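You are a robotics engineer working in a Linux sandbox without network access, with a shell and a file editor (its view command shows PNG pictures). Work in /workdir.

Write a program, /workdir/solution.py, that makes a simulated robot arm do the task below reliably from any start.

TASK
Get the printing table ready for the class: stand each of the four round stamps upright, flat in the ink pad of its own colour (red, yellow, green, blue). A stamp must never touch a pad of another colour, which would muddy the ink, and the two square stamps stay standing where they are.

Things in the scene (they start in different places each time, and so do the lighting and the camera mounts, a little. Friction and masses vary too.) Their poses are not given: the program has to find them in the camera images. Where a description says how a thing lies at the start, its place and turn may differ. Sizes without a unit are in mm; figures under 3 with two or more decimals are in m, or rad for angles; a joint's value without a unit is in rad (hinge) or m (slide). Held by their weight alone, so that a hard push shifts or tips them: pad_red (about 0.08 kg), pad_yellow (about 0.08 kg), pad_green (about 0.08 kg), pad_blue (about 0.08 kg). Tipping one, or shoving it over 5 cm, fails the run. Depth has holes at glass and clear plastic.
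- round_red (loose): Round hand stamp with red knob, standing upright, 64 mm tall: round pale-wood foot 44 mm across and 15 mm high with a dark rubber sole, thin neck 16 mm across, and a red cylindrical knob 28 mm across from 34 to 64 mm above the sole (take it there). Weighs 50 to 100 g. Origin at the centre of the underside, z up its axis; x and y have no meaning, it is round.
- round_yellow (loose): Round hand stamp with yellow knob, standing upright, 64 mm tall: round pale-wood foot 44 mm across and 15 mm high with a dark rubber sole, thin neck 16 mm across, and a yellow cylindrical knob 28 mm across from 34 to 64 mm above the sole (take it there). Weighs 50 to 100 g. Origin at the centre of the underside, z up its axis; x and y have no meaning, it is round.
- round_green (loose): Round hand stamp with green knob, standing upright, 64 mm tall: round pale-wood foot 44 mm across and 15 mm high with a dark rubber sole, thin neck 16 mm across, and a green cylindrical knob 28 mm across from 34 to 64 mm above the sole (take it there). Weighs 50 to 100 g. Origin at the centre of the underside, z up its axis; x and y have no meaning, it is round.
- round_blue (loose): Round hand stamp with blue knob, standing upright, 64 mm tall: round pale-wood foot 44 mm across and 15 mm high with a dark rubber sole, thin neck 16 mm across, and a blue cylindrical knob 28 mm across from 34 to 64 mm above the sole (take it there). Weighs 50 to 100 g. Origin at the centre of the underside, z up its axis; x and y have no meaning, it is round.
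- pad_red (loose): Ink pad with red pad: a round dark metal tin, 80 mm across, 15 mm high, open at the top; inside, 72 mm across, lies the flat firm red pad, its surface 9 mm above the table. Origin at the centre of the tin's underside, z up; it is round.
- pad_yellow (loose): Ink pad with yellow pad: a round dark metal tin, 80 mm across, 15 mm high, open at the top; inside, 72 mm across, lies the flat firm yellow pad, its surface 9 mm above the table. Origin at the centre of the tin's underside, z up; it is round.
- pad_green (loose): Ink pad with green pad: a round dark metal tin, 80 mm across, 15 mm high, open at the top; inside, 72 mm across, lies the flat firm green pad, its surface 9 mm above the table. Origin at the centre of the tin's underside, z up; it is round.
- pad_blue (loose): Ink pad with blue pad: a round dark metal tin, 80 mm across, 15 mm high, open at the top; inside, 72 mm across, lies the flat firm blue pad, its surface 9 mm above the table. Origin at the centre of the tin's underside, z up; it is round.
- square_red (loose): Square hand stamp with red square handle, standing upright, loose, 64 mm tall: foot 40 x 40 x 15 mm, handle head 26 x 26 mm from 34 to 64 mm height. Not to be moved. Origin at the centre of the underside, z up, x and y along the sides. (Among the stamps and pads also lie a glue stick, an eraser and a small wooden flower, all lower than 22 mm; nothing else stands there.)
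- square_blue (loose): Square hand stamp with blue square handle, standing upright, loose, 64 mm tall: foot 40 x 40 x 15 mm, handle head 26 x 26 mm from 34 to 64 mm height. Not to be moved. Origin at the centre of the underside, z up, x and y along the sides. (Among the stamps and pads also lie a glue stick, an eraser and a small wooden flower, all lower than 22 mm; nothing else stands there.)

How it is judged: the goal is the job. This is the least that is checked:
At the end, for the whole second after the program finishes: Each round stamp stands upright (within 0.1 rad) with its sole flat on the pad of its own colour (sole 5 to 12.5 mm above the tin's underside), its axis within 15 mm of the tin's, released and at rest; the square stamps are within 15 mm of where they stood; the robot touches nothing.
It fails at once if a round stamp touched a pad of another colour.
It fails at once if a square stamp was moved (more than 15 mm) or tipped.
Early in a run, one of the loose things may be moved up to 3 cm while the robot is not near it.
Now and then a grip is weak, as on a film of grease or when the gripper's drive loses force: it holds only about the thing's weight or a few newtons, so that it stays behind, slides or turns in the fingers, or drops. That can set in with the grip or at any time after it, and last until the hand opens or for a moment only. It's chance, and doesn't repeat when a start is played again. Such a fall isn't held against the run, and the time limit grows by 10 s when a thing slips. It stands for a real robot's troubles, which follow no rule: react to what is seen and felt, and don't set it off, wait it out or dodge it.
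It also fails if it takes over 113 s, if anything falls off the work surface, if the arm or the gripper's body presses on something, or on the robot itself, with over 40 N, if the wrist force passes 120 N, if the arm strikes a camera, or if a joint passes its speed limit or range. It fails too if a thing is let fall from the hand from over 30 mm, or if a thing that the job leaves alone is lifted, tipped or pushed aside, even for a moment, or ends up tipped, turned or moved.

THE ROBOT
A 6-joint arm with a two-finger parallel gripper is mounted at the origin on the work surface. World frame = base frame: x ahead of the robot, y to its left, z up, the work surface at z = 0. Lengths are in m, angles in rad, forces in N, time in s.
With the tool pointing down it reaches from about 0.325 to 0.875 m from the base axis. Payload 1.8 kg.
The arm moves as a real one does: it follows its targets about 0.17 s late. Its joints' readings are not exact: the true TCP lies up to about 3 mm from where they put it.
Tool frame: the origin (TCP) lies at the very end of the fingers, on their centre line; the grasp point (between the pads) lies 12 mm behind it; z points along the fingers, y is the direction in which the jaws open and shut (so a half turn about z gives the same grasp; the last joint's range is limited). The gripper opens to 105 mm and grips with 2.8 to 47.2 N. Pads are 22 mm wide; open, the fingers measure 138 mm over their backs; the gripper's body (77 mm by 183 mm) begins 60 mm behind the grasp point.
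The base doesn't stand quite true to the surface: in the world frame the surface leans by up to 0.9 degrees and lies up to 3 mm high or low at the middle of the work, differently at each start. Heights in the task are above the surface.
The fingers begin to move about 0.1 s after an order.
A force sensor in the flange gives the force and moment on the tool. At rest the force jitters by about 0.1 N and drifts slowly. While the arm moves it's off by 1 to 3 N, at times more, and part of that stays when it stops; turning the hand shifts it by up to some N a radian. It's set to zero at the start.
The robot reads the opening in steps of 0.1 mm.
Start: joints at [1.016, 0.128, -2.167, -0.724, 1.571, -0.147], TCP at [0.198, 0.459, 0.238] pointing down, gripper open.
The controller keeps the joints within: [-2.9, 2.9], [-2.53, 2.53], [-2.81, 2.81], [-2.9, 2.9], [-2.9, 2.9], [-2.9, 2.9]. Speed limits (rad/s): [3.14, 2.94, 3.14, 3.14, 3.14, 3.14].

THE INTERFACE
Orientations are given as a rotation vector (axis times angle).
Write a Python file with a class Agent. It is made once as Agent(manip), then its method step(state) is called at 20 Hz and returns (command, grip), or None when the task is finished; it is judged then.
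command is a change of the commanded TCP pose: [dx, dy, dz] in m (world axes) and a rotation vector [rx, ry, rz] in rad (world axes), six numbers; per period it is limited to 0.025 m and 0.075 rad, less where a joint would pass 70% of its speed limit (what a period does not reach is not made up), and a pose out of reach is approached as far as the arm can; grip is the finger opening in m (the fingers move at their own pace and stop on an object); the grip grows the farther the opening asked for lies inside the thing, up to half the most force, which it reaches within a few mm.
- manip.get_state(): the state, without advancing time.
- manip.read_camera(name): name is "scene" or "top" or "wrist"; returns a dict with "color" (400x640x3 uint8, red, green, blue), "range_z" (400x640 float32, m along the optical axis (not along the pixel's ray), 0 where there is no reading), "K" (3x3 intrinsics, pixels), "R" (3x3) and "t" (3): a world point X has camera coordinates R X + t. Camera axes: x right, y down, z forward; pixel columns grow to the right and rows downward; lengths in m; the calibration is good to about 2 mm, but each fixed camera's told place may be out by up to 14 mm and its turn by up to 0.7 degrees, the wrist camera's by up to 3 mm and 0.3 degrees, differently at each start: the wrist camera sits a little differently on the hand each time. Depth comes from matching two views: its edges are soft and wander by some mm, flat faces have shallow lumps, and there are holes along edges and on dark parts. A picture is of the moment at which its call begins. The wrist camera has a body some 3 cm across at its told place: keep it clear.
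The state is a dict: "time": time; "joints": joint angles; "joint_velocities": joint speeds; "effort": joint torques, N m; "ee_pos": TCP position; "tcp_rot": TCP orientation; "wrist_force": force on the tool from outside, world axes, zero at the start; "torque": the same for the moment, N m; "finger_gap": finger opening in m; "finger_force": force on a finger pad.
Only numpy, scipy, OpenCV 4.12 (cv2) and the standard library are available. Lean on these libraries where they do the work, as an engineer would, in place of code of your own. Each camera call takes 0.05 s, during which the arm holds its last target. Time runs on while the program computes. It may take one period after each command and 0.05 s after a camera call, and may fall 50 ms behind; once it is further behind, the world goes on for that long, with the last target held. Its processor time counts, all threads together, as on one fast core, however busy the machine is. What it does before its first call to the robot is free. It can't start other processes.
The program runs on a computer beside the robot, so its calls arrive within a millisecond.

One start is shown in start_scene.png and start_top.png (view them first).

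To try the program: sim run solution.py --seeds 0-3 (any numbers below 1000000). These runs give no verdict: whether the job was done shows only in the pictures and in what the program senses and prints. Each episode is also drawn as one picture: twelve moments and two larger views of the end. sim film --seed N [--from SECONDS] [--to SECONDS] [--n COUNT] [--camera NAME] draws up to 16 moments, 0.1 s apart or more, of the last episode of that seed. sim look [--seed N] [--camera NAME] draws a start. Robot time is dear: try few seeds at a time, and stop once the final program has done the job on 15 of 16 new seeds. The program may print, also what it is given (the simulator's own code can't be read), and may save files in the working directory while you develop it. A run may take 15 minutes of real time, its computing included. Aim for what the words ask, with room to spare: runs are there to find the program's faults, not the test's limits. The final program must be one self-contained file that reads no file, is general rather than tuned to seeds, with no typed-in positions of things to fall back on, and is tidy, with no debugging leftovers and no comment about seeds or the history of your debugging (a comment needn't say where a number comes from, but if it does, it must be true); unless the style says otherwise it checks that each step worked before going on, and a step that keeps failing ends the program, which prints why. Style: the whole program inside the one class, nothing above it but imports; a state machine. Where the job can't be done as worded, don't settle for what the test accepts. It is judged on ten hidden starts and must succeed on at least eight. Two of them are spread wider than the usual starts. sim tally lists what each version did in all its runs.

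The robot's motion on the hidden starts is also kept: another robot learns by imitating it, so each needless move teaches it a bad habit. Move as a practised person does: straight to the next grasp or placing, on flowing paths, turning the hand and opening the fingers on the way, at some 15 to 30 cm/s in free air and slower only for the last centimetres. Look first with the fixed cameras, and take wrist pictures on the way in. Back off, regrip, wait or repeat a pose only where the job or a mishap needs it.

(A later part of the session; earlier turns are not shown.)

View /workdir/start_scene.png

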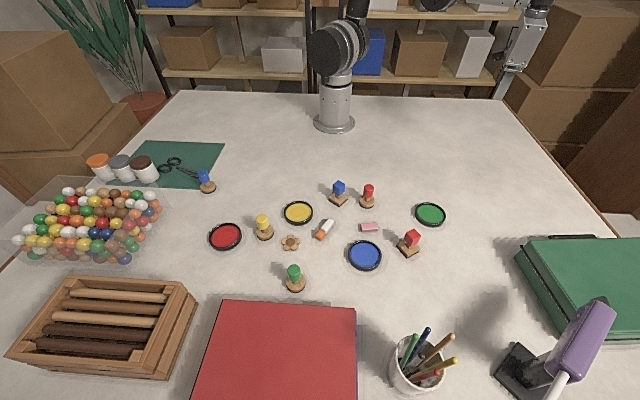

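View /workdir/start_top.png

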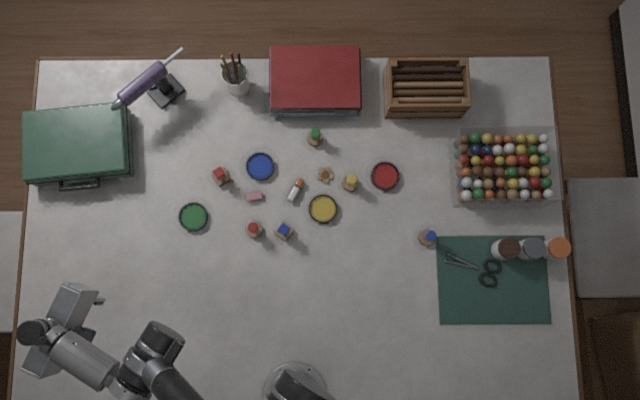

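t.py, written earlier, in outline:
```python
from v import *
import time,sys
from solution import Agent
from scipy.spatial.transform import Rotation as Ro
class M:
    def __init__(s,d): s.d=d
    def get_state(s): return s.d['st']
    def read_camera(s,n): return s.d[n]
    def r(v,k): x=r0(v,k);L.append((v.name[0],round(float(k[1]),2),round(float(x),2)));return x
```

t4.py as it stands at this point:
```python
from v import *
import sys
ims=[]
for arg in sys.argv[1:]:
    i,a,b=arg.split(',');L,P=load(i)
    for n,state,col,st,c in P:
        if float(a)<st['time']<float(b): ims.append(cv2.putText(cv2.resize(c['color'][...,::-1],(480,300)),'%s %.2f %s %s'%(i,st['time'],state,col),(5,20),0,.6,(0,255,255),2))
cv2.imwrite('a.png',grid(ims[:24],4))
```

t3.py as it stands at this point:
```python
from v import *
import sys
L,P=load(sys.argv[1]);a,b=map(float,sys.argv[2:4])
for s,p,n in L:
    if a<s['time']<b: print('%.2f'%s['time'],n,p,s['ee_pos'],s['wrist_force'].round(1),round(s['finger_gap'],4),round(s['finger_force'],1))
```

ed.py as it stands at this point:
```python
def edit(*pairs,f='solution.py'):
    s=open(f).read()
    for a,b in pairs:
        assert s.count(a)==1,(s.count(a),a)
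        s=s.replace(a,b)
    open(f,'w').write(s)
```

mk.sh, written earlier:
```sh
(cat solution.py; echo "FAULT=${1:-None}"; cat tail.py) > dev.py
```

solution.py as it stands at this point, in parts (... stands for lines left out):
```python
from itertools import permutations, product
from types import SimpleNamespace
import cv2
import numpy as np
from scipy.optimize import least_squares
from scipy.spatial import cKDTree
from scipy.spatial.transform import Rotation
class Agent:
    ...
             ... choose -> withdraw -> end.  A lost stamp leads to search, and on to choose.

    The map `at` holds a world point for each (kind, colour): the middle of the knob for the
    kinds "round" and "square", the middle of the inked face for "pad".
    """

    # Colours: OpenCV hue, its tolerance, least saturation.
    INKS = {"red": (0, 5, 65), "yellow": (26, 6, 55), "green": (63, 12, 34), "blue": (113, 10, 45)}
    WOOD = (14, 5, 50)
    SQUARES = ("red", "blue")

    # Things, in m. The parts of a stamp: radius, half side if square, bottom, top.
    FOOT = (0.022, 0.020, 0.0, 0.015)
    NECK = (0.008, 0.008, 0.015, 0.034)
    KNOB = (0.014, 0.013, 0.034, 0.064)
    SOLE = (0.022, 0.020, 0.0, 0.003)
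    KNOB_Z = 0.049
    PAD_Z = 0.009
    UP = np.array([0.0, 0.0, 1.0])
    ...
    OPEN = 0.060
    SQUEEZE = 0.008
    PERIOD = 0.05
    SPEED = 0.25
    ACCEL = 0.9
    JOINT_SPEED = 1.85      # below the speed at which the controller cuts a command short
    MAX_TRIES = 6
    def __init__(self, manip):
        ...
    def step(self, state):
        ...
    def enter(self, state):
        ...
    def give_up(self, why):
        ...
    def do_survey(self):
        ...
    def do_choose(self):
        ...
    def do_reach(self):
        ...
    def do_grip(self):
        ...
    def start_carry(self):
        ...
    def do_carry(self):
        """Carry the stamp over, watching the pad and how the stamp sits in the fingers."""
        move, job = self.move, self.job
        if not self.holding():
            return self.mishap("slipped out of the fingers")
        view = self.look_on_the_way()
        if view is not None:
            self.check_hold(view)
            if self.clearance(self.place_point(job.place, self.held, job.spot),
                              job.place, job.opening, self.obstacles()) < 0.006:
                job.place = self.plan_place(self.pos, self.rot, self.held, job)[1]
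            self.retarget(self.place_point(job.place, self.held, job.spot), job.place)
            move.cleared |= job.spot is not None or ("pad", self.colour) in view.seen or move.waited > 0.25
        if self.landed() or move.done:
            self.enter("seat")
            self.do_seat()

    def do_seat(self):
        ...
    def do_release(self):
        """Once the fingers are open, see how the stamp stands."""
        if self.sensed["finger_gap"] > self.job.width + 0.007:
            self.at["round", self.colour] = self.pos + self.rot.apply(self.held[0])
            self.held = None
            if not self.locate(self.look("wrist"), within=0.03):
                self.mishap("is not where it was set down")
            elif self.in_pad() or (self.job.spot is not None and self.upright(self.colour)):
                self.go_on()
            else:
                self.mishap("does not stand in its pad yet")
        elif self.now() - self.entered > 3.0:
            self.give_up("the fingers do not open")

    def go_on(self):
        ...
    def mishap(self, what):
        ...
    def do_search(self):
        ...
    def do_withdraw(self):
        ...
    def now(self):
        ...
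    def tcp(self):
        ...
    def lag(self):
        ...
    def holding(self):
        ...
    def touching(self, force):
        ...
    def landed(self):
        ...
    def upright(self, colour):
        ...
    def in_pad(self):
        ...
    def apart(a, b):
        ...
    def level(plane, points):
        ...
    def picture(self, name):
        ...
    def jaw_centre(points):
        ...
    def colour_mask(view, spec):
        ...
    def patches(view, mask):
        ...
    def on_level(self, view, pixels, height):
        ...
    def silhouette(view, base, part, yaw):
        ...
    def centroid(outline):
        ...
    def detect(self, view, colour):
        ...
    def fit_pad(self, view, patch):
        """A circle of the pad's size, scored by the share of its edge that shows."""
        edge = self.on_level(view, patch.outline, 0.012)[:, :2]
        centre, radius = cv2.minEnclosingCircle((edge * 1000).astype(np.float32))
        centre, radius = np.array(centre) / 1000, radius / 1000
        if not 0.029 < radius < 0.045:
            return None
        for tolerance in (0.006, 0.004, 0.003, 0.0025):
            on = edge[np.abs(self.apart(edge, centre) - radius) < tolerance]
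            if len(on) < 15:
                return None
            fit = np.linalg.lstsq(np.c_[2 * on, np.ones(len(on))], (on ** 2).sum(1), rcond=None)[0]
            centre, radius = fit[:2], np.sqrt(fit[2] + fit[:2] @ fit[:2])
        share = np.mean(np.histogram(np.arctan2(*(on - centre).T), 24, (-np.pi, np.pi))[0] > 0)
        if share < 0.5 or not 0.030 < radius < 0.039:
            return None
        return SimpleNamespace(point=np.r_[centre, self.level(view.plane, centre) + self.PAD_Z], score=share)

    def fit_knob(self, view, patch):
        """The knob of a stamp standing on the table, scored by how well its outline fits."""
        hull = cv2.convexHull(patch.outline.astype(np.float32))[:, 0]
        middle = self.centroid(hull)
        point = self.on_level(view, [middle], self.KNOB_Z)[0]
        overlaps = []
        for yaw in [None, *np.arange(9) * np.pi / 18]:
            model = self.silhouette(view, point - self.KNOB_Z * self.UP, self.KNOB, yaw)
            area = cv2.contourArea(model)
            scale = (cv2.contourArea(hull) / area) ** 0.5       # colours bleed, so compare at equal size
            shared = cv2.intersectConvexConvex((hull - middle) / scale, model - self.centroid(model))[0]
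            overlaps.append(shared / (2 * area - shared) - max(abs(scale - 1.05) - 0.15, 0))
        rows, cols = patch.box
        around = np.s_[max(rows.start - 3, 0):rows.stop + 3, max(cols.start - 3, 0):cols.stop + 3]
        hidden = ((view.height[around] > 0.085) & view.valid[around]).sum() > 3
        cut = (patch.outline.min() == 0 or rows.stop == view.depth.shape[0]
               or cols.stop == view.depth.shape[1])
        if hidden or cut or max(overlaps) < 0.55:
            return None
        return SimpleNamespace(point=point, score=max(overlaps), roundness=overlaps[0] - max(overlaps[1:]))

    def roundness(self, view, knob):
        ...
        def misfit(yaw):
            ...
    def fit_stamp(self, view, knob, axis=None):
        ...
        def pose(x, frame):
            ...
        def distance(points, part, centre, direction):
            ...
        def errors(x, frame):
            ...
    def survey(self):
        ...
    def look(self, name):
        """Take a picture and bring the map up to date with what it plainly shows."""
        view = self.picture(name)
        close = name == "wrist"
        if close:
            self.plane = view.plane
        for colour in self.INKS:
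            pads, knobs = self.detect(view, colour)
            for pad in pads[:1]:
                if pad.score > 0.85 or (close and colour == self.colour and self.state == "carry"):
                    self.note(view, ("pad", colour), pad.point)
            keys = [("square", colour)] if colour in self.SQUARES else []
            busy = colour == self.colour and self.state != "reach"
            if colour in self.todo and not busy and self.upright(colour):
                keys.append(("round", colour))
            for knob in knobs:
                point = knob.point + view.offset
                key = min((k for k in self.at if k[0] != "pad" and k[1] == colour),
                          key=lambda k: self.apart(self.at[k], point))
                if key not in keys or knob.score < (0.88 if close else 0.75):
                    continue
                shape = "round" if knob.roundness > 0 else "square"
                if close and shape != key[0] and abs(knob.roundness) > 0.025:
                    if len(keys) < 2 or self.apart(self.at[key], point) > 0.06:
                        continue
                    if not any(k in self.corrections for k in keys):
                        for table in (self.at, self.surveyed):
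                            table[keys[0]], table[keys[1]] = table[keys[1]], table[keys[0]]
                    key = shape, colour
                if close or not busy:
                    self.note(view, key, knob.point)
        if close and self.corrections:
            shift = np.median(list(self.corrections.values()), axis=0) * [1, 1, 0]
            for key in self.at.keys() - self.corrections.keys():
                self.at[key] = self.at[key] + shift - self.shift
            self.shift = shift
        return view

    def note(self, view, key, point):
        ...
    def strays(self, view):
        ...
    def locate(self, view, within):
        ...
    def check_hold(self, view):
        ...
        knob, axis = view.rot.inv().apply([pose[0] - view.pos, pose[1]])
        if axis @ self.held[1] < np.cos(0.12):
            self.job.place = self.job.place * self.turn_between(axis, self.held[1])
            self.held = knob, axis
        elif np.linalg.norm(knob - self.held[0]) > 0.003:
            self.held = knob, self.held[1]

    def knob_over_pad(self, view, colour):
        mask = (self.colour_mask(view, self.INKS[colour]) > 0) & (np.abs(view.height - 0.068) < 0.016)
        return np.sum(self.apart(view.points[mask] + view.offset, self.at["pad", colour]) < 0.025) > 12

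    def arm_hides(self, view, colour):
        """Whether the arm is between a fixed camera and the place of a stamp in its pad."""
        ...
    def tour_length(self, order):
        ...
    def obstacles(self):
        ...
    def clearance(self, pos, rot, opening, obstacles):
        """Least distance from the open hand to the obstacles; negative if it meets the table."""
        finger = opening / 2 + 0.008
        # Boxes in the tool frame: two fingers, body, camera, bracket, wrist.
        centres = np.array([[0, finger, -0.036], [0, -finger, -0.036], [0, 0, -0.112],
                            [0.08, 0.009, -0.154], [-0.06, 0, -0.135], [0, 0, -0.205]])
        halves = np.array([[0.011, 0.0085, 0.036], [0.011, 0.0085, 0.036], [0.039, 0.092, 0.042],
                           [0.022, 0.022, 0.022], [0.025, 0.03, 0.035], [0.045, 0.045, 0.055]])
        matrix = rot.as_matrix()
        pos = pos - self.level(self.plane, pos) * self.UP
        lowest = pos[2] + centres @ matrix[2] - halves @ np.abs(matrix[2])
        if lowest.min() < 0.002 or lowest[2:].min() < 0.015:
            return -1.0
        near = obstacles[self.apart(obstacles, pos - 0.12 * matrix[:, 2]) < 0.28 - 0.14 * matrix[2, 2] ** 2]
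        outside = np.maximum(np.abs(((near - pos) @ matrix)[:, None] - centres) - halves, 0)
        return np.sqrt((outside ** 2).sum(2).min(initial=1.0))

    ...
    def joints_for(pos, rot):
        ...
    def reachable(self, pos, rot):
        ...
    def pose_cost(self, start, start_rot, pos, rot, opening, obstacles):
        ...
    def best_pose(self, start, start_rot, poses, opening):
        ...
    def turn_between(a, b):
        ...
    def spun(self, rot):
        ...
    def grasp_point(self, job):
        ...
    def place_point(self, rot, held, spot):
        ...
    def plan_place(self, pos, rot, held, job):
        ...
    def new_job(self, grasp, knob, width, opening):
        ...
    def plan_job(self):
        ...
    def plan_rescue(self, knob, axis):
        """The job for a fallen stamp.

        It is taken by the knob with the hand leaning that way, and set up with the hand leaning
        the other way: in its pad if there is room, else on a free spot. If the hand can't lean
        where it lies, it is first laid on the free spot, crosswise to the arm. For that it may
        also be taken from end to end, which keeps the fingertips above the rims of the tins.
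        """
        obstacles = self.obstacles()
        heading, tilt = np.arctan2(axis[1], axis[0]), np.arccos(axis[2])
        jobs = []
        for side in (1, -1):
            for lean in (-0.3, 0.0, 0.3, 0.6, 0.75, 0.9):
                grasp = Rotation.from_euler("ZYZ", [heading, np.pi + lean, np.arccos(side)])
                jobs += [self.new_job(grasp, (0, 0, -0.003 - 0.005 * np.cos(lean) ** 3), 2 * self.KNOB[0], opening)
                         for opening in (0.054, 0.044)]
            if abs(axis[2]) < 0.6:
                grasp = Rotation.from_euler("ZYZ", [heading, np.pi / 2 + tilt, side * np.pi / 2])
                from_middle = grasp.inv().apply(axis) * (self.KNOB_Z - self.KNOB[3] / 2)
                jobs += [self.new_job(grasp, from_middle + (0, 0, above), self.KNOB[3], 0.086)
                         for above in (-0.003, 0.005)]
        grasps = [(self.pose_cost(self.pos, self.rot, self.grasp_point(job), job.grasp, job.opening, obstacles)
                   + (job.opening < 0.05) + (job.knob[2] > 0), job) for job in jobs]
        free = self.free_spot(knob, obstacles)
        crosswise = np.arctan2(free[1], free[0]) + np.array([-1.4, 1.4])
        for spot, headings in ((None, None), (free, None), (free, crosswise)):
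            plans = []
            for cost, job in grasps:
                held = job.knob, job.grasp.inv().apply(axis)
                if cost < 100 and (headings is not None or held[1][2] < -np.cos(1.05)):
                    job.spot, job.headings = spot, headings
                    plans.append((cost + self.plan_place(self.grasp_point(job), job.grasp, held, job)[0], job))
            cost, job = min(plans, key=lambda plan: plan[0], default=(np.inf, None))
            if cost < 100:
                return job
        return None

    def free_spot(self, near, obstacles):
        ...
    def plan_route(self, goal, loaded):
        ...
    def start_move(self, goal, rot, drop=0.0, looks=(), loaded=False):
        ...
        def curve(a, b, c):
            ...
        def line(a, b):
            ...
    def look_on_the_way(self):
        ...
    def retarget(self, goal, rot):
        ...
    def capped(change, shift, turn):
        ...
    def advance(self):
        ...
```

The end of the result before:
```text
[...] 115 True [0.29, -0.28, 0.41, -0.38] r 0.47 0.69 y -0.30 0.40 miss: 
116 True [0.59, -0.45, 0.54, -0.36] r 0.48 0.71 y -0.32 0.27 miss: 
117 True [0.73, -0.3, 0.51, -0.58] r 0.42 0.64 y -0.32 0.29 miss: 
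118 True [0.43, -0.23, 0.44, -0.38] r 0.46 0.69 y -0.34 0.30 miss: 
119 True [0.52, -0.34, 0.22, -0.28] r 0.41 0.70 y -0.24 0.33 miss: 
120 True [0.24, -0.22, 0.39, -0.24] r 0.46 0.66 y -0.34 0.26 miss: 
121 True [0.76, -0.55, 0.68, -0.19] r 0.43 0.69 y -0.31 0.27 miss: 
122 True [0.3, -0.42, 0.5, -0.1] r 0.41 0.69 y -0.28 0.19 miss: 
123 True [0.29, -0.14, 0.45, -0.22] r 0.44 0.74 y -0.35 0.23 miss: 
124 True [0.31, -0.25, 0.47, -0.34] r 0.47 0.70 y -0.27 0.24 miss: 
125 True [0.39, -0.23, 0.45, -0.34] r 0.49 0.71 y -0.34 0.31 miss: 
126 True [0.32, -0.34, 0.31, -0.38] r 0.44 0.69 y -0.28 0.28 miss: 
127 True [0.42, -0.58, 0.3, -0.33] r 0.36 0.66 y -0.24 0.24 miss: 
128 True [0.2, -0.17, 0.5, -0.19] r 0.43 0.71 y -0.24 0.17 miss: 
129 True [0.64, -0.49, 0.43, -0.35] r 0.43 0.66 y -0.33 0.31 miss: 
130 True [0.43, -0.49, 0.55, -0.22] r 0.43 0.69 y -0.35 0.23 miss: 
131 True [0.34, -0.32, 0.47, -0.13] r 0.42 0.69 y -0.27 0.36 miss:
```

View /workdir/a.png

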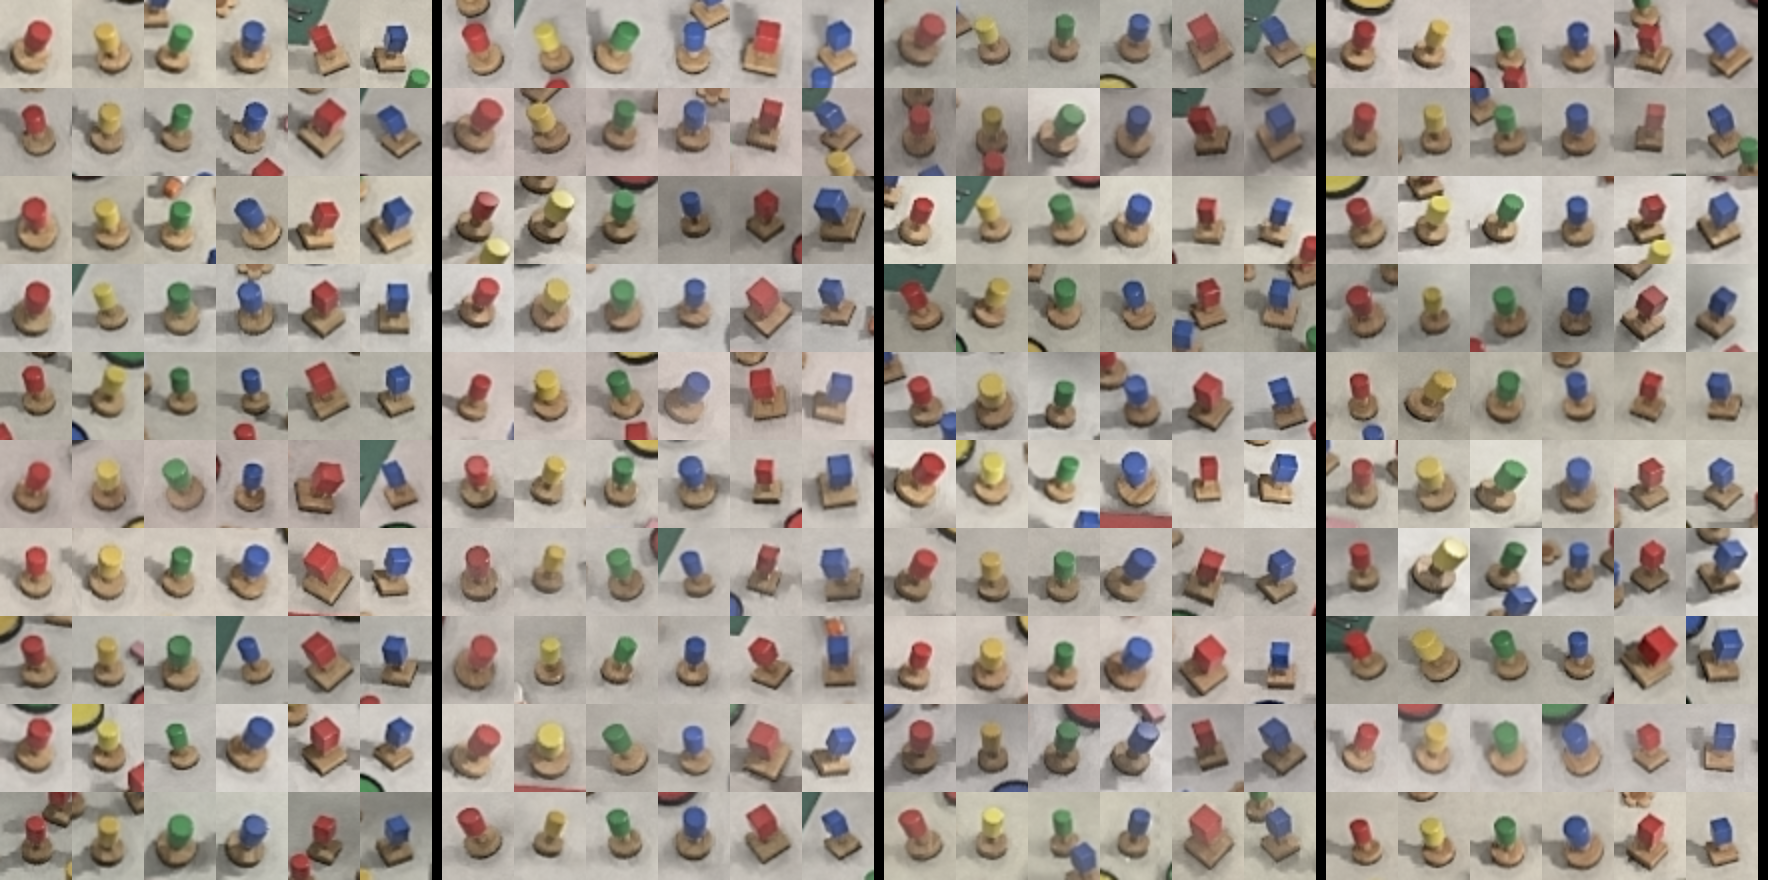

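```bash
cd /workdir; grep reach data/r05391.txt | cut -c1-230; cat > t8.py <<'E'
from t import *
L,P=load('05391');m=M(dict(top=P[0][4],scene=P[1][4],st=L[0][0]));a=Agent(m);a.step(L[0][0])
for n,state,col,st,c in P[2:]:
    m.d.update({'st':st,n:c});a.state,a.colour=state,col;v=a.look(n)
    if n=='wrist' and state!='carry': a.locate(v,1)
    if state=='search' and st['time']>10: break
a.pos,a.rot=a.tcp();print(st['joints'],a.at,a.axis[col]);pc=a.pose_cost
def f(s,sr,p,r,o,ob):
    c=pc(s,sr,p,r,o,ob)
    if sr is a.rot: print(round(c,1),r.apply(a.UP).round(2),o,round(a.clearance(p,r,o,ob),3),a.joints_for(p,r)[0].T,a.joints_for(p,r)[1])
    return c
a.pose_cost=f;print(a.plan_job())
E
python3 t8.py; sed -i 's/"red": (0, 5, 65), "yellow": (26, 6, 55)/"red": (0, 5, 55), "yellow": (26, 6, 50)/' solution.py; sh mk.sh; sim run dev.py --seeds 114,127,123,115 | grep -v stands
```

```text
0.16 -> reach blue [0.198  0.4585 0.2376] gap 0.1053 fz 0.0 (None, None, 0.06, array([ 0.   ,  0.   , -0.015]), array([ 0., -0., -1.])) 
4.66 -> reach blue [0.4987 0.343  0.1109] gap 0.0600 fz -0.6 (array([0.3623, 0.373 ]), array([-0.6,  2.2]), 0.086, array([-0.   , -0.017, -0.003]), array([ 0.0602, -0.1549, -0.9861])) 
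11.06 -> reach blue [0.3731 0.3598 0.1104] gap 0.0861 fz 0.5 (array([0.3623, 0.373 ]), array([-0.6,  2.2]), 0.086, array([-0.   , -0.017, -0.003]), array([ 0.0931, -0.131 , -0.987 ])) 
16.71 -> reach blue [0.3738 0.361  0.1103] gap 0.0861 fz 0.4 (None, None, 0.054, array([ 0.   ,  0.   , -0.005]), array([ 0.3974, -0.5538, -0.7317])) 
22.96 -> reach red [0.5066 0.3822 0.0524] gap 0.0392 fz -0.5 (None, None, 0.06, array([ 0.   ,  0.   , -0.015]), array([ 0., -0., -1.])) 
28.41 -> reach green [ 0.6388 -0.0266  0.0461] gap 0.0393 fz -0.4 (None, None, 0.06, array([ 0.   ,  0.   , -0.015]), array([ 0.,  0., -1.])) 
32.61 -> reach yellow [ 0.5066 -0.0934  0.0468] gap 0.0393 fz -1.1 (None, None, 0.06, array([ 0.   ,  0.   , -0.015]), array([-0.,  0., -1.])) 
[ 0.6957  0.5119 -2.2413 -1.1786  1.4033  0.0786] {('pad', 'red'): array([ 0.6354, -0.0278,  0.009 ]), ('round', 'red'): array([0.5038, 0.0764, 0.0491]), ('square', 'red'): array([ 0.4095, -0.2624,  0.049 ]), ('pad', 'yellow'): array([ 0.4146, -0.1616,  0.009 ]), ('round', 'yellow'): array([ 0.5527, -0.3197,  0.049 ]), ('pad', 'green'): array([ 0.5022, -0.0931,  0.009 ]), ('round', 'green'): array([ 0.615 , -0.1747,  0.049 ]), ('pad', 'blue'): array([0.5061, 0.3787, 0.0065]), ('round', 'blue'): array([0.363 , 0.3761, 0.0126]), ('square', 'blue'): array([0.4308, 0.1699, 0.048 ])} [-0.5666  0.8073 -0.1653]
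1.6 [-0.17  0.24 -0.96] 0.054 0.049 [[ 0.5426  0.8478 -2.261  -1.5166  1.8701  1.4982]] [0.2165]
1.6 [-0.17  0.24 -0.96] 0.044 0.049 [[ 0.5426  0.8478 -2.261  -1.5166  1.8701  1.4982]] [0.2165]
1.6 [-0.  0. -1.] 0.054 0.063 [[ 0.6628  0.8351 -2.2378 -1.5021  1.5708  1.6217]] [0.2208]
1.6 [-0.  0. -1.] 0.044 0.063 [[ 0.6628  0.8351 -2.2378 -1.5021  1.5708  1.6217]] [0.2208]
1.6 [ 0.17 -0.24 -0.96] 0.054 0.057 [[ 0.7797  0.834  -2.1894 -1.4009  1.2751  1.7462]] [0.2226]
1.6 [ 0.17 -0.24 -0.96] 0.044 0.057 [[ 0.7797  0.834  -2.1894 -1.4009  1.2751  1.7462]] [0.2226]
104.5 [ 0.32 -0.46 -0.83] 0.054 0.002 [[ 0.8824  0.8437 -2.1153 -1.2075  0.9954  1.8948]] [0.2228]
104.5 [ 0.32 -0.46 -0.83] 0.044 0.002 [[ 0.8824  0.8437 -2.1153 -1.2075  0.9954  1.8948]] [0.2228]
104.5 [ 0.39 -0.56 -0.73] 0.054 0.002 [[ 0.9256  0.851  -2.0663 -1.0666  0.8653  1.988 ]] [0.2234]
104.5 [ 0.39 -0.56 -0.73] 0.044 0.002 [[ 0.9256  0.851  -2.0663 -1.0666  0.8653  1.988 ]] [0.2234]
104.9 [ 0.45 -0.64 -0.62] 0.054 -1.0 [[ 0.9623  0.8591 -2.0048 -0.8849  0.744   2.1023]] [0.2252]
104.9 [ 0.45 -0.64 -0.62] 0.044 -1.0 [[ 0.9623  0.8591 -2.0048 -0.8849  0.744   2.1023]] [0.2252]
203.1 [ 0.09 -0.14 -0.99] 0.086 0.069 [[ 0.6983  0.811  -2.2296 -1.4554  1.4054 -3.0541]] [0.2286]
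203.1 [ 0.09 -0.14 -0.99] 0.086 0.071 [[ 0.7008  0.7857 -2.2322 -1.4322  1.4054 -3.0515]] [0.2366]
1.6 [-0.17  0.24 -0.96] 0.054 0.049 [[ 0.5426  0.8478 -2.261  -1.5166  1.8701 -1.6434]] [0.2165]
1.6 [-0.17  0.24 -0.96] 0.044 0.049 [[ 0.5426  0.8478 -2.261  -1.5166  1.8701 -1.6434]] [0.2165]
1.6 [-0.  0. -1.] 0.054 0.063 [[ 0.6628  0.8351 -2.2378 -1.5021  1.5708 -1.5199]] [0.2208]
1.6 [-0.  0. -1.] 0.044 0.063 [[ 0.6628  0.8351 -2.2378 -1.5021  1.5708 -1.5199]] [0.2208]
1.6 [ 0.17 -0.24 -0.96] 0.054 0.04 [[ 0.7797  0.834  -2.1894 -1.4009  1.2751 -1.3954]] [0.2226]
1.6 [ 0.17 -0.24 -0.96] 0.044 0.04 [[ 0.7797  0.834  -2.1894 -1.4009  1.2751 -1.3954]] [0.2226]
104.5 [ 0.32 -0.46 -0.83] 0.054 0.002 [[ 0.8824  0.8437 -2.1153 -1.2075  0.9954 -1.2468]] [0.2228]
104.5 [ 0.32 -0.46 -0.83] 0.044 0.002 [[ 0.8824  0.8437 -2.1153 -1.2075  0.9954 -1.2468]] [0.2228]
104.8 [ 0.39 -0.56 -0.73] 0.054 0.0 [[ 0.9256  0.851  -2.0663 -1.0666  0.8653 -1.1535]] [0.2234]
104.8 [ 0.39 -0.56 -0.73] 0.044 0.0 [[ 0.9256  0.851  -2.0663 -1.0666  0.8653 -1.1535]] [0.2234]
104.9 [ 0.45 -0.64 -0.62] 0.054 -1.0 [[ 0.9623  0.8591 -2.0048 -0.8849  0.744  -1.0393]] [0.2252]
104.9 [ 0.45 -0.64 -0.62] 0.044 -1.0 [[ 0.9623  0.8591 -2.0048 -0.8849  0.744  -1.0393]] [0.2252]
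0.0 [ 0.09 -0.14 -0.99] 0.086 0.069 [[ 0.6983  0.811  -2.2296 -1.4554  1.4054  0.0875]] [0.2286]
0.0 [ 0.09 -0.14 -0.99] 0.086 0.071 [[ 0.7008  0.7857 -2.2322 -1.4322  1.4054  0.0901]] [0.2366]
namespace(grasp=Rotation.from_matrix(array([[ 0.8185,  0.5666,  0.095 ],
                            [ 0.5745, -0.8073, -0.1353],
                            [ 0.    ,  0.1653, -0.9862]])), knob=array([-0.   , -0.017, -0.003]), width=0.064, opening=0.086, axis=array([-0.5666,  0.8073, -0.1653]), place=None, spot=array([0.3623, 0.373 ]), headings=array([-0.6,  2.2]))
seed 114: ran (26.42 s, 0.82 s of it while the program computed)
  peaks (forces smoothed over 0.04 s; joint_speed as a share of its limit): {'wrist_N': 17.97, 'joint_speed': 0.35}
  printed:
    t 2.8 carry [0.3634 0.2696 0.0661]
    The green stamp slipped out of the fingers.
       t 8.5 off [0.0024 0.0007 0.0487]
       t 13.5 off [0.0031 0.     0.0488]
       t 18.0 off [0.0019 0.0003 0.0487]
       t 23.7 off [0.0019 0.0009 0.0487]
    All four round stamps stand in their pads.
    id 82291
seed 127: ran (23.63 s, 0.58 s of it while the program computed)
  peaks (forces smoothed over 0.04 s; joint_speed as a share of its limit): {'wrist_N': 17.28, 'joint_speed': 0.34}
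  printed:
    t 3.3 carry [0.4747 0.2271 0.0757]
    The red stamp slipped out of the fingers.
       t 8.0 off [0.0015 0.0003 0.0487]
       t 12.1 off [ 0.0019 -0.      0.0487]
       t 16.6 off [0.001  0.0008 0.0488]
       t 21.2 off [ 0.0016 -0.0007  0.0485]
    All four round stamps stand in their pads.
    id 44418
seed 123: ran (26.71 s, 0.71 s of it while the program computed)
  peaks (forces smoothed over 0.04 s; joint_speed as a share of its limit): {'wrist_N': 13.86, 'joint_speed': 0.3}
  printed:
       t 7.9 off [0.0015 0.0004 0.0486]
       t 13.8 off [ 0.0015 -0.0001  0.0486]
       t 20.0 off [ 0.002  -0.      0.0485]
       t 24.2 off [0.0021 0.0011 0.0488]
    All four round stamps stand in their pads.
    id 71959
seed 115: ran (30.07 s, 0.88 s of it while the program computed)
  peaks (forces smoothed over 0.04 s; joint_speed as a share of its limit): {'wrist_N': 20.03, 'joint_speed': 0.39}
  printed:
       t 5.2 off [-0.0006 -0.0023  0.0442]
    t 5.2 release [0.5986 0.201  0.0408]
    The green stamp does not stand in its pad yet.
       t 10.0 off [0.0015 0.0025 0.0487]
       t 15.4 off [ 0.0006 -0.0014  0.0487]
    t 18.2 carry [ 0.6645 -0.1367  0.0774]
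    The yellow stamp slipped out of the fingers.
       t 22.5 off [ 0.0016 -0.0001  0.0487]
       t 27.3 off [ 0.002  -0.0009  0.0489]
    All four round stamps stand in their pads.
    id 11143
seed 114 drawn, picture: /workdir/pics/film_61_114.png
seed 115 drawn, picture: /workdir/pics/film_61_115.png
seed 123 drawn, picture: /workdir/pics/film_61_123.png
seed 127 drawn, picture: /workdir/pics/film_61_127.png
4 run
```

```bash
cd /workdir; head -30 data/r11143.txt | cut -c1-170; python3 t4.py 11143,1,10.1 11143,17.5,19.5; python3 t3.py 11143 17.5 18.7; grep -c False data/r*.txt
```

View /workdir/a.png

```text
0.17 -> reach green [0.198  0.4585 0.2376] gap 0.1053 fz 0.0 (None, None, 0.06, array([ 0.   ,  0.   , -0.015]), array([ 0.,  0., -1.])) 
1.62   locate True [0.5577 0.4013 0.0407] d [-0.001   0.0002 -0.    ] [0. 0. 1.] 
1.93   locate True [0.5568 0.4011 0.0408] d [-0.0009  0.0007 -0.0001] [0. 0. 1.] 
2.38 -> grip green [0.556 0.401 0.03 ] gap 0.0600 fz -1.4  
2.77 -> carry green [0.5577 0.4022 0.0285] gap 0.0275 fz -0.8  
3.67   hold [-0.0002  0.0001 -0.0123  0.0122  0.012  -0.9999] [-0.0012  0.     -0.0123] pad [0.5966 0.1995 0.009 ]
4.08   hold [-0.0002  0.0002 -0.0123  0.0142  0.0062 -0.9999] [-0.0012  0.     -0.0123] pad [0.5966 0.1995 0.009 ]
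4.33   hold [-0.0003 -0.0002 -0.0122  0.0075  0.0131 -0.9999] [-0.0012  0.     -0.0123] pad [0.5966 0.1995 0.009 ]
4.42   hold [-0.0004 -0.0002 -0.0122  0.0131 -0.0002 -0.9999] [-0.0012  0.     -0.0123] pad [0.5966 0.1995 0.009 ]
4.53   hold [-0.0003  0.0002 -0.0124  0.0173  0.0117 -0.9998] [-0.0012  0.     -0.0123] pad [0.5966 0.1995 0.009 ]
4.78 -> seat green [0.598  0.2018 0.049 ] gap 0.0275 fz -1.1  
4.88 -> release green [0.5983 0.2016 0.0431] gap 0.0275 fz 21.5  dz 0.0047
5.22   locate True [0.596  0.1972 0.0532] d [-0.0006 -0.0023 -0.0002] [-0.0867 -0.1206  0.9889] ('off', array([-0.0006, -0.0023,  0.0442]))
5.22 -> search green [0.5986 0.201  0.0408] gap 0.0393 fz -1.2  
5.92   locate True [0.5958 0.1972 0.0531] d [-0.0002  0.     -0.0001] [-0.0817 -0.1181  0.9896] 
6.33   locate True [0.5953 0.1976 0.0529] d [-0.0005  0.0004 -0.0002] [-0.0784 -0.1268  0.9888] 
6.72   locate True [0.5957 0.1975 0.0532] d [ 0.0004 -0.0001  0.0002] [-0.0795 -0.1287  0.9885] 
6.72 -> reach green [0.5973 0.2007 0.1101] gap 0.0600 fz 0.5 (None, None, 0.06, array([ 0.   ,  0.   , -0.015]), array([ 0.0795,  0.1287, -0.9885])) 
6.83   locate True [0.5951 0.1977 0.0531] d [-0.0006  0.0002 -0.    ] [-0.072  -0.1242  0.9896] 
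7.03   locate True [0.5957 0.1976 0.053 ] d [ 0.0006 -0.0001 -0.0001] [-0.0842 -0.1308  0.9878] 
7.83 -> grip green [0.5988 0.2007 0.0422] gap 0.0600 fz 1.1  
8.22 -> carry green [0.5974 0.2    0.0394] gap 0.0275 fz 1.2  
8.32   hold [-0.0003  0.     -0.014   0.0082  0.0068 -0.9999] [-0.0008  0.     -0.0139] pad [0.5966 0.1995 0.009 ]
8.93   hold [-0.0005  0.     -0.0141  0.0049 -0.0019 -1.    ] [-0.0008  0.     -0.0139] pad [0.5908 0.1909 0.0019]
9.28 -> seat green [0.5938 0.1942 0.0459] gap 0.0275 fz 0.2  
9.68 -> release green [0.5916 0.1935 0.0368] gap 0.0275 fz 2.7  dz -0.0002
10.03   locate True [0.5922 0.1934 0.0506] d [0.0015 0.0025 0.0019] [0. 0. 1.] ('off', array([0.0015, 0.0025, 0.0487]))
10.03 -> reach blue [0.592  0.1935 0.0362] gap 0.0393 fz -0.1 (None, None, 0.06, array([ 0.   ,  0.   , -0.015]), array([-0., -0., -1.])) 
10.97   locate False [0.6717 0.0206 0.049 ] d [0. 0. 0.] [0. 0. 1.] 
11.22   locate True [0.6732 0.0264 0.0414] d [ 0.0015  0.0059 -0.0076] [0. 0. 1.] 
17.52 grip [ 0.671  -0.1394  0.0276] [ 0.6711 -0.139   0.0301] [ 0.2 -0.5 -0. ] 0.0482 0.0
17.57 grip [ 0.671  -0.1394  0.0276] [ 0.6713 -0.139   0.0301] [ 0.4 -0.6  0.2] 0.0393 0.0
17.62 grip [ 0.671  -0.1394  0.0276] [ 0.6714 -0.1389  0.0299] [ 0.1 -0.2 -0.1] 0.03 0.0
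17.68 carry [ 0.671  -0.1394  0.0299] [ 0.6716 -0.1389  0.0299] [-1.  -0.1  3.2] 0.0275 23.6
17.73 carry [ 0.671  -0.1394  0.0344] [ 0.6718 -0.139   0.0298] [-0.7 -0.1  3.4] 0.0275 23.6
17.77 carry [ 0.671  -0.1394  0.0411] [ 0.6718 -0.139   0.0299] [-0.5  0.1  3.2] 0.0275 23.6
17.82 carry [ 0.6709 -0.1394  0.0501] [ 0.6718 -0.139   0.0299] [-0.6 -0.1  2.8] 0.0275 23.6
17.88 carry [ 0.6696 -0.1393  0.0613] [ 0.6716 -0.139   0.0299] [ 0.7 -0.1 -1.3] 0.0278 6.0
17.93 carry [ 0.6658 -0.1388  0.0717] [ 0.6708 -0.1387  0.0312] [ 0.5 -0.5 -2. ] 0.0279 3.9
17.98 carry [ 0.6598 -0.1381  0.0798] [ 0.6704 -0.1386  0.036 ] [ 0.6 -0.5 -1.9] 0.0279 3.7
18.02 carry [ 0.6514 -0.137   0.0858] [ 0.6713 -0.1389  0.0454] [ 1.5  0.8 -1.8] 0.0279 3.7
18.07 carry [ 0.6403 -0.1357  0.09  ] [ 0.6715 -0.1389  0.0569] [ 1.2 -0.2  0.2] 0.0276 3.6
18.12 carry [ 0.6281 -0.1342  0.0918] [ 0.6692 -0.1382  0.0679] [1.  0.1 0. ] 0.0231 0.0
18.18 search [ 0.6281 -0.1342  0.094 ] [ 0.6645 -0.1367  0.0774] [ 1.1 -0.5  1.4] 0.0211 0.0
18.23 search [ 0.6281 -0.1342  0.0985] [ 0.6566 -0.1341  0.0839] [ 0.7 -0.5  1.2] 0.0204 0.0
18.27 search [ 0.6281 -0.1342  0.1053] [ 0.6472 -0.1311  0.0879] [-1.8  0.9 -0.7] 0.0201 0.0
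18.32 search [ 0.6281 -0.1342  0.1099] [ 0.6409 -0.1291  0.0922] [-1.   0.4 -0.4] 0.0242 0.0
18.38 search [ 0.6281 -0.1342  0.11  ] [ 0.6375 -0.1283  0.0966] [ 0.9  0.9 -0.6] 0.0319 0.0
18.43 search [ 0.6281 -0.1342  0.11  ] [ 0.6362 -0.1289  0.1018] [ 0.6  0.9 -0.2] 0.0408 0.0
18.48 search [ 0.6281 -0.1342  0.11  ] [ 0.6349 -0.1299  0.1063] [1.  0.5 0.1] 0.0502 0.0
18.52 search [ 0.6281 -0.1342  0.11  ] [ 0.6336 -0.1309  0.1095] [ 0.6 -0.4  0.6] 0.0566 0.0
18.57 search [ 0.6281 -0.1342  0.11  ] [ 0.6324 -0.1317  0.1112] [-0.2  0.3  0.7] 0.0588 0.0
18.68 search [ 0.6281 -0.1342  0.11  ] [ 0.6305 -0.1328  0.1113] [0.3 1.1 0.2] 0.0599 0.0
data/r05391.txt:0
data/r07546.txt:0
data/r11143.txt:1
data/r33102.txt:1
data/r33927.txt:2
data/r39078.txt:0
data/r39876.txt:0
data/r41810.txt:0
data/r44418.txt:0
data/r59921.txt:1
data/r66137.txt:0
data/r71959.txt:1
data/r74260.txt:1
data/r82291.txt:0
data/r86557.txt:0
```

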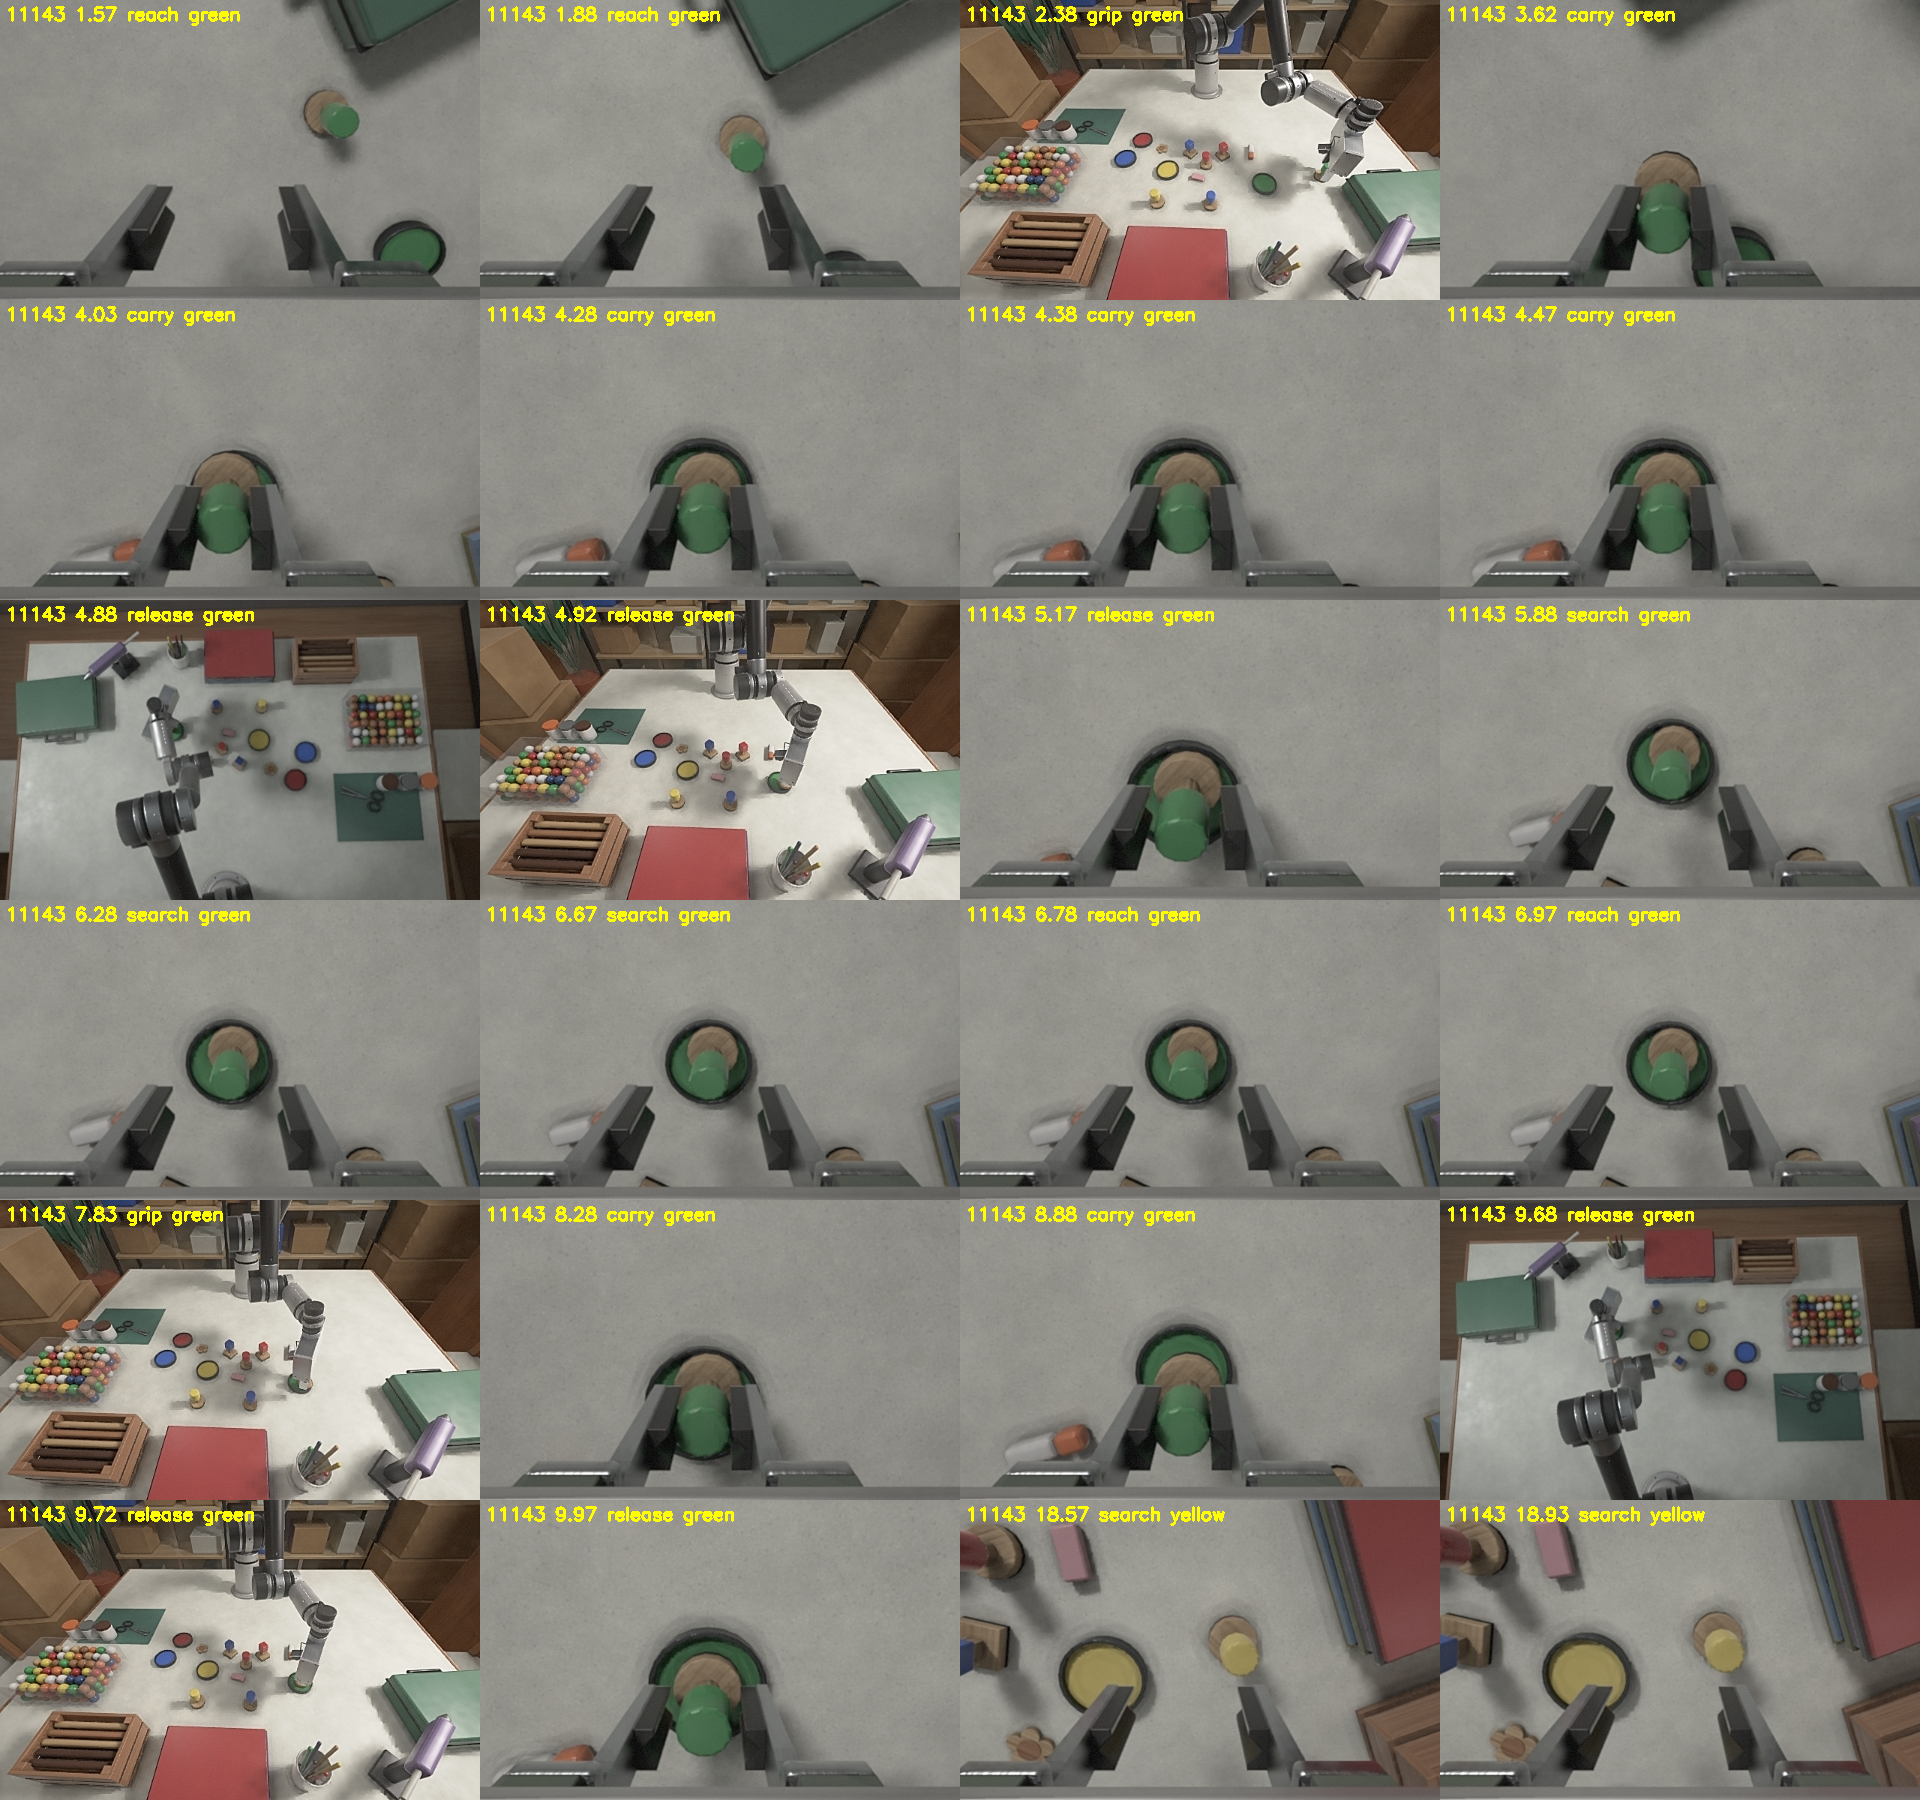

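```bash
cd /workdir; python3 - <<'E'
from ed import edit
edit(
('''    def fit_knob(''','''    def fit_rim(self, view, near):
        """The pad close to `near`, from an arc of its dark rim in wrist depth; None if too little shows."""
        dark = view.hsv[..., 2] < 0.55 * np.median(view.hsv[::8, ::8, 2])
        dark &= self.colour_mask(view, self.INKS[self.colour]) == 0
        points = view.points[dark & view.valid & (view.height > 0.011) & (view.height < 0.017)]
        points = points[self.apart(points, near) < 0.072]
        if len(points) < 150:
            return None
        points = points[::len(points) // 150, :2].astype(float)
        fit = least_squares(lambda centre: (self.apart(points, centre) - 0.038) * 1000, near[:2],
                            loss="cauchy", f_scale=2.0, x_scale=0.005, ftol=1e-3)
        on = points[np.abs(fit.fun) < 2.5]
        if len(on) < 0.6 * len(points) or self.arc_share(on, fit.x) < 0.3:
            return None
        return np.r_[fit.x, self.level(view.plane, fit.x) + self.PAD_Z]

    @staticmethod
    def arc_share(points, centre):
        """The share of a full circle that the points cover."""
        return np.mean(np.histogram(np.arctan2(*(points - centre).T), 24, (-np.pi, np.pi))[0] > 0)

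    def fit_knob('''),
('share = np.mean(np.histogram(np.arctan2(*(on - centre).T), 24, (-np.pi, np.pi))[0] > 0)','share = self.arc_share(on, centre)'),
('''            self.check_hold(view)
''','''            self.check_hold(view)
            self.check_pad(view)
'''),
('''    def knob_over_pad''','''    def check_pad(self, view):
        """Where the stamp hides the ink, go by the rim of the tin."""
        key = "pad", self.colour
        point = None if key in view.seen else self.fit_rim(view, self.at[key])
        if point is not None:
            self.note(view, key, point)

    def knob_over_pad'''),
('if pad.score > 0.85 or (close and colour == self.colour and self.state == "carry"):','if pad.score > 0.85:'),
('''            if not self.locate(self.look("wrist"), within=0.03):''','''            view = self.look("wrist")
            self.check_pad(view)
            if not self.locate(view, within=0.03):'''),
('''                jobs += [self.new_job(grasp, (0, 0, -0.003 - 0.005 * np.cos(lean) ** 3), 2 * self.KNOB[0], opening)
                         for opening in (0.054, 0.044)]
''','''                spare = knob[2] - self.level(self.plane, knob) - 0.011 * abs(np.sin(lean)) - 0.0035
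                depth = np.clip(spare / np.cos(lean), 0.002, 0.008)     # fingertips stay off the table
                jobs += [self.new_job(grasp, (0, 0, -depth), 2 * self.KNOB[0], opening) for opening in (0.054, 0.044)]
'''),
('lowest[2:].min() < 0.015','lowest[2:].min() < 0.012'),
)
E
cat > t9.py <<'E'
from t import *
E=[];none=0
for f in glob.glob('data/r*.pkl'):
    L,P=load(f[6:11]);m=M(dict(top=P[0][4],scene=P[1][4],st=L[0][0]));a=Agent(m);a.step(L[0][0]);full={};rim=[]
    for j,(n,state,col,st,c) in enumerate(P):
        if n!='wrist': continue
        m.d.update({'st':st,n:c});a.state,a.colour=state,col;v=a.look(n)
        for k in v.seen:
            if k[0]=='pad': full.setdefault(k[1],[]).append(a.at[k])
        if state in('carry','release'):
            t=time.process_time();r=a.fit_rim(v,a.at['pad',col]+np.r_[np.random.uniform(-.018,.018,2),0]);last=state=='carry' and j+1<len(P) and P[j+1][1]!='carry'
            rim.append((col,r,last,st['time'],time.process_time()-t))
    for col,r,last,t,dt in rim:
        if r is None:
            if last: print('none at last',f,t)
        elif col in full:
            E.append((r-np.median(full[col],0))[:2]*1000)
            if np.hypot(*E[-1])>4: print(f,t,E[-1])
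E=np.array(E);print(len(E),E.mean(0),E.std(0),abs(E).max(0),dt)
E
python3 t9.py
```

```text
none at last data/r82291.pkl 12.375
none at last data/r33927.pkl 9.3583
none at last data/r33927.pkl 17.6583
none at last data/r33927.pkl 32.5583
data/r11143.pkl 3.625 [-4.5126  0.0874]
data/r11143.pkl 4.025 [-4.6388  1.0927]
data/r11143.pkl 4.275 [-4.4119 -0.9342]
data/r11143.pkl 4.375 [-4.6206 -0.9251]
data/r11143.pkl 4.475 [-4.565  -0.9771]
none at last data/r39876.pkl 19.725
171 [-0.1141  0.2788] [1.2542 0.7964] [4.6388 2.5544] 0.00669304999999909
```

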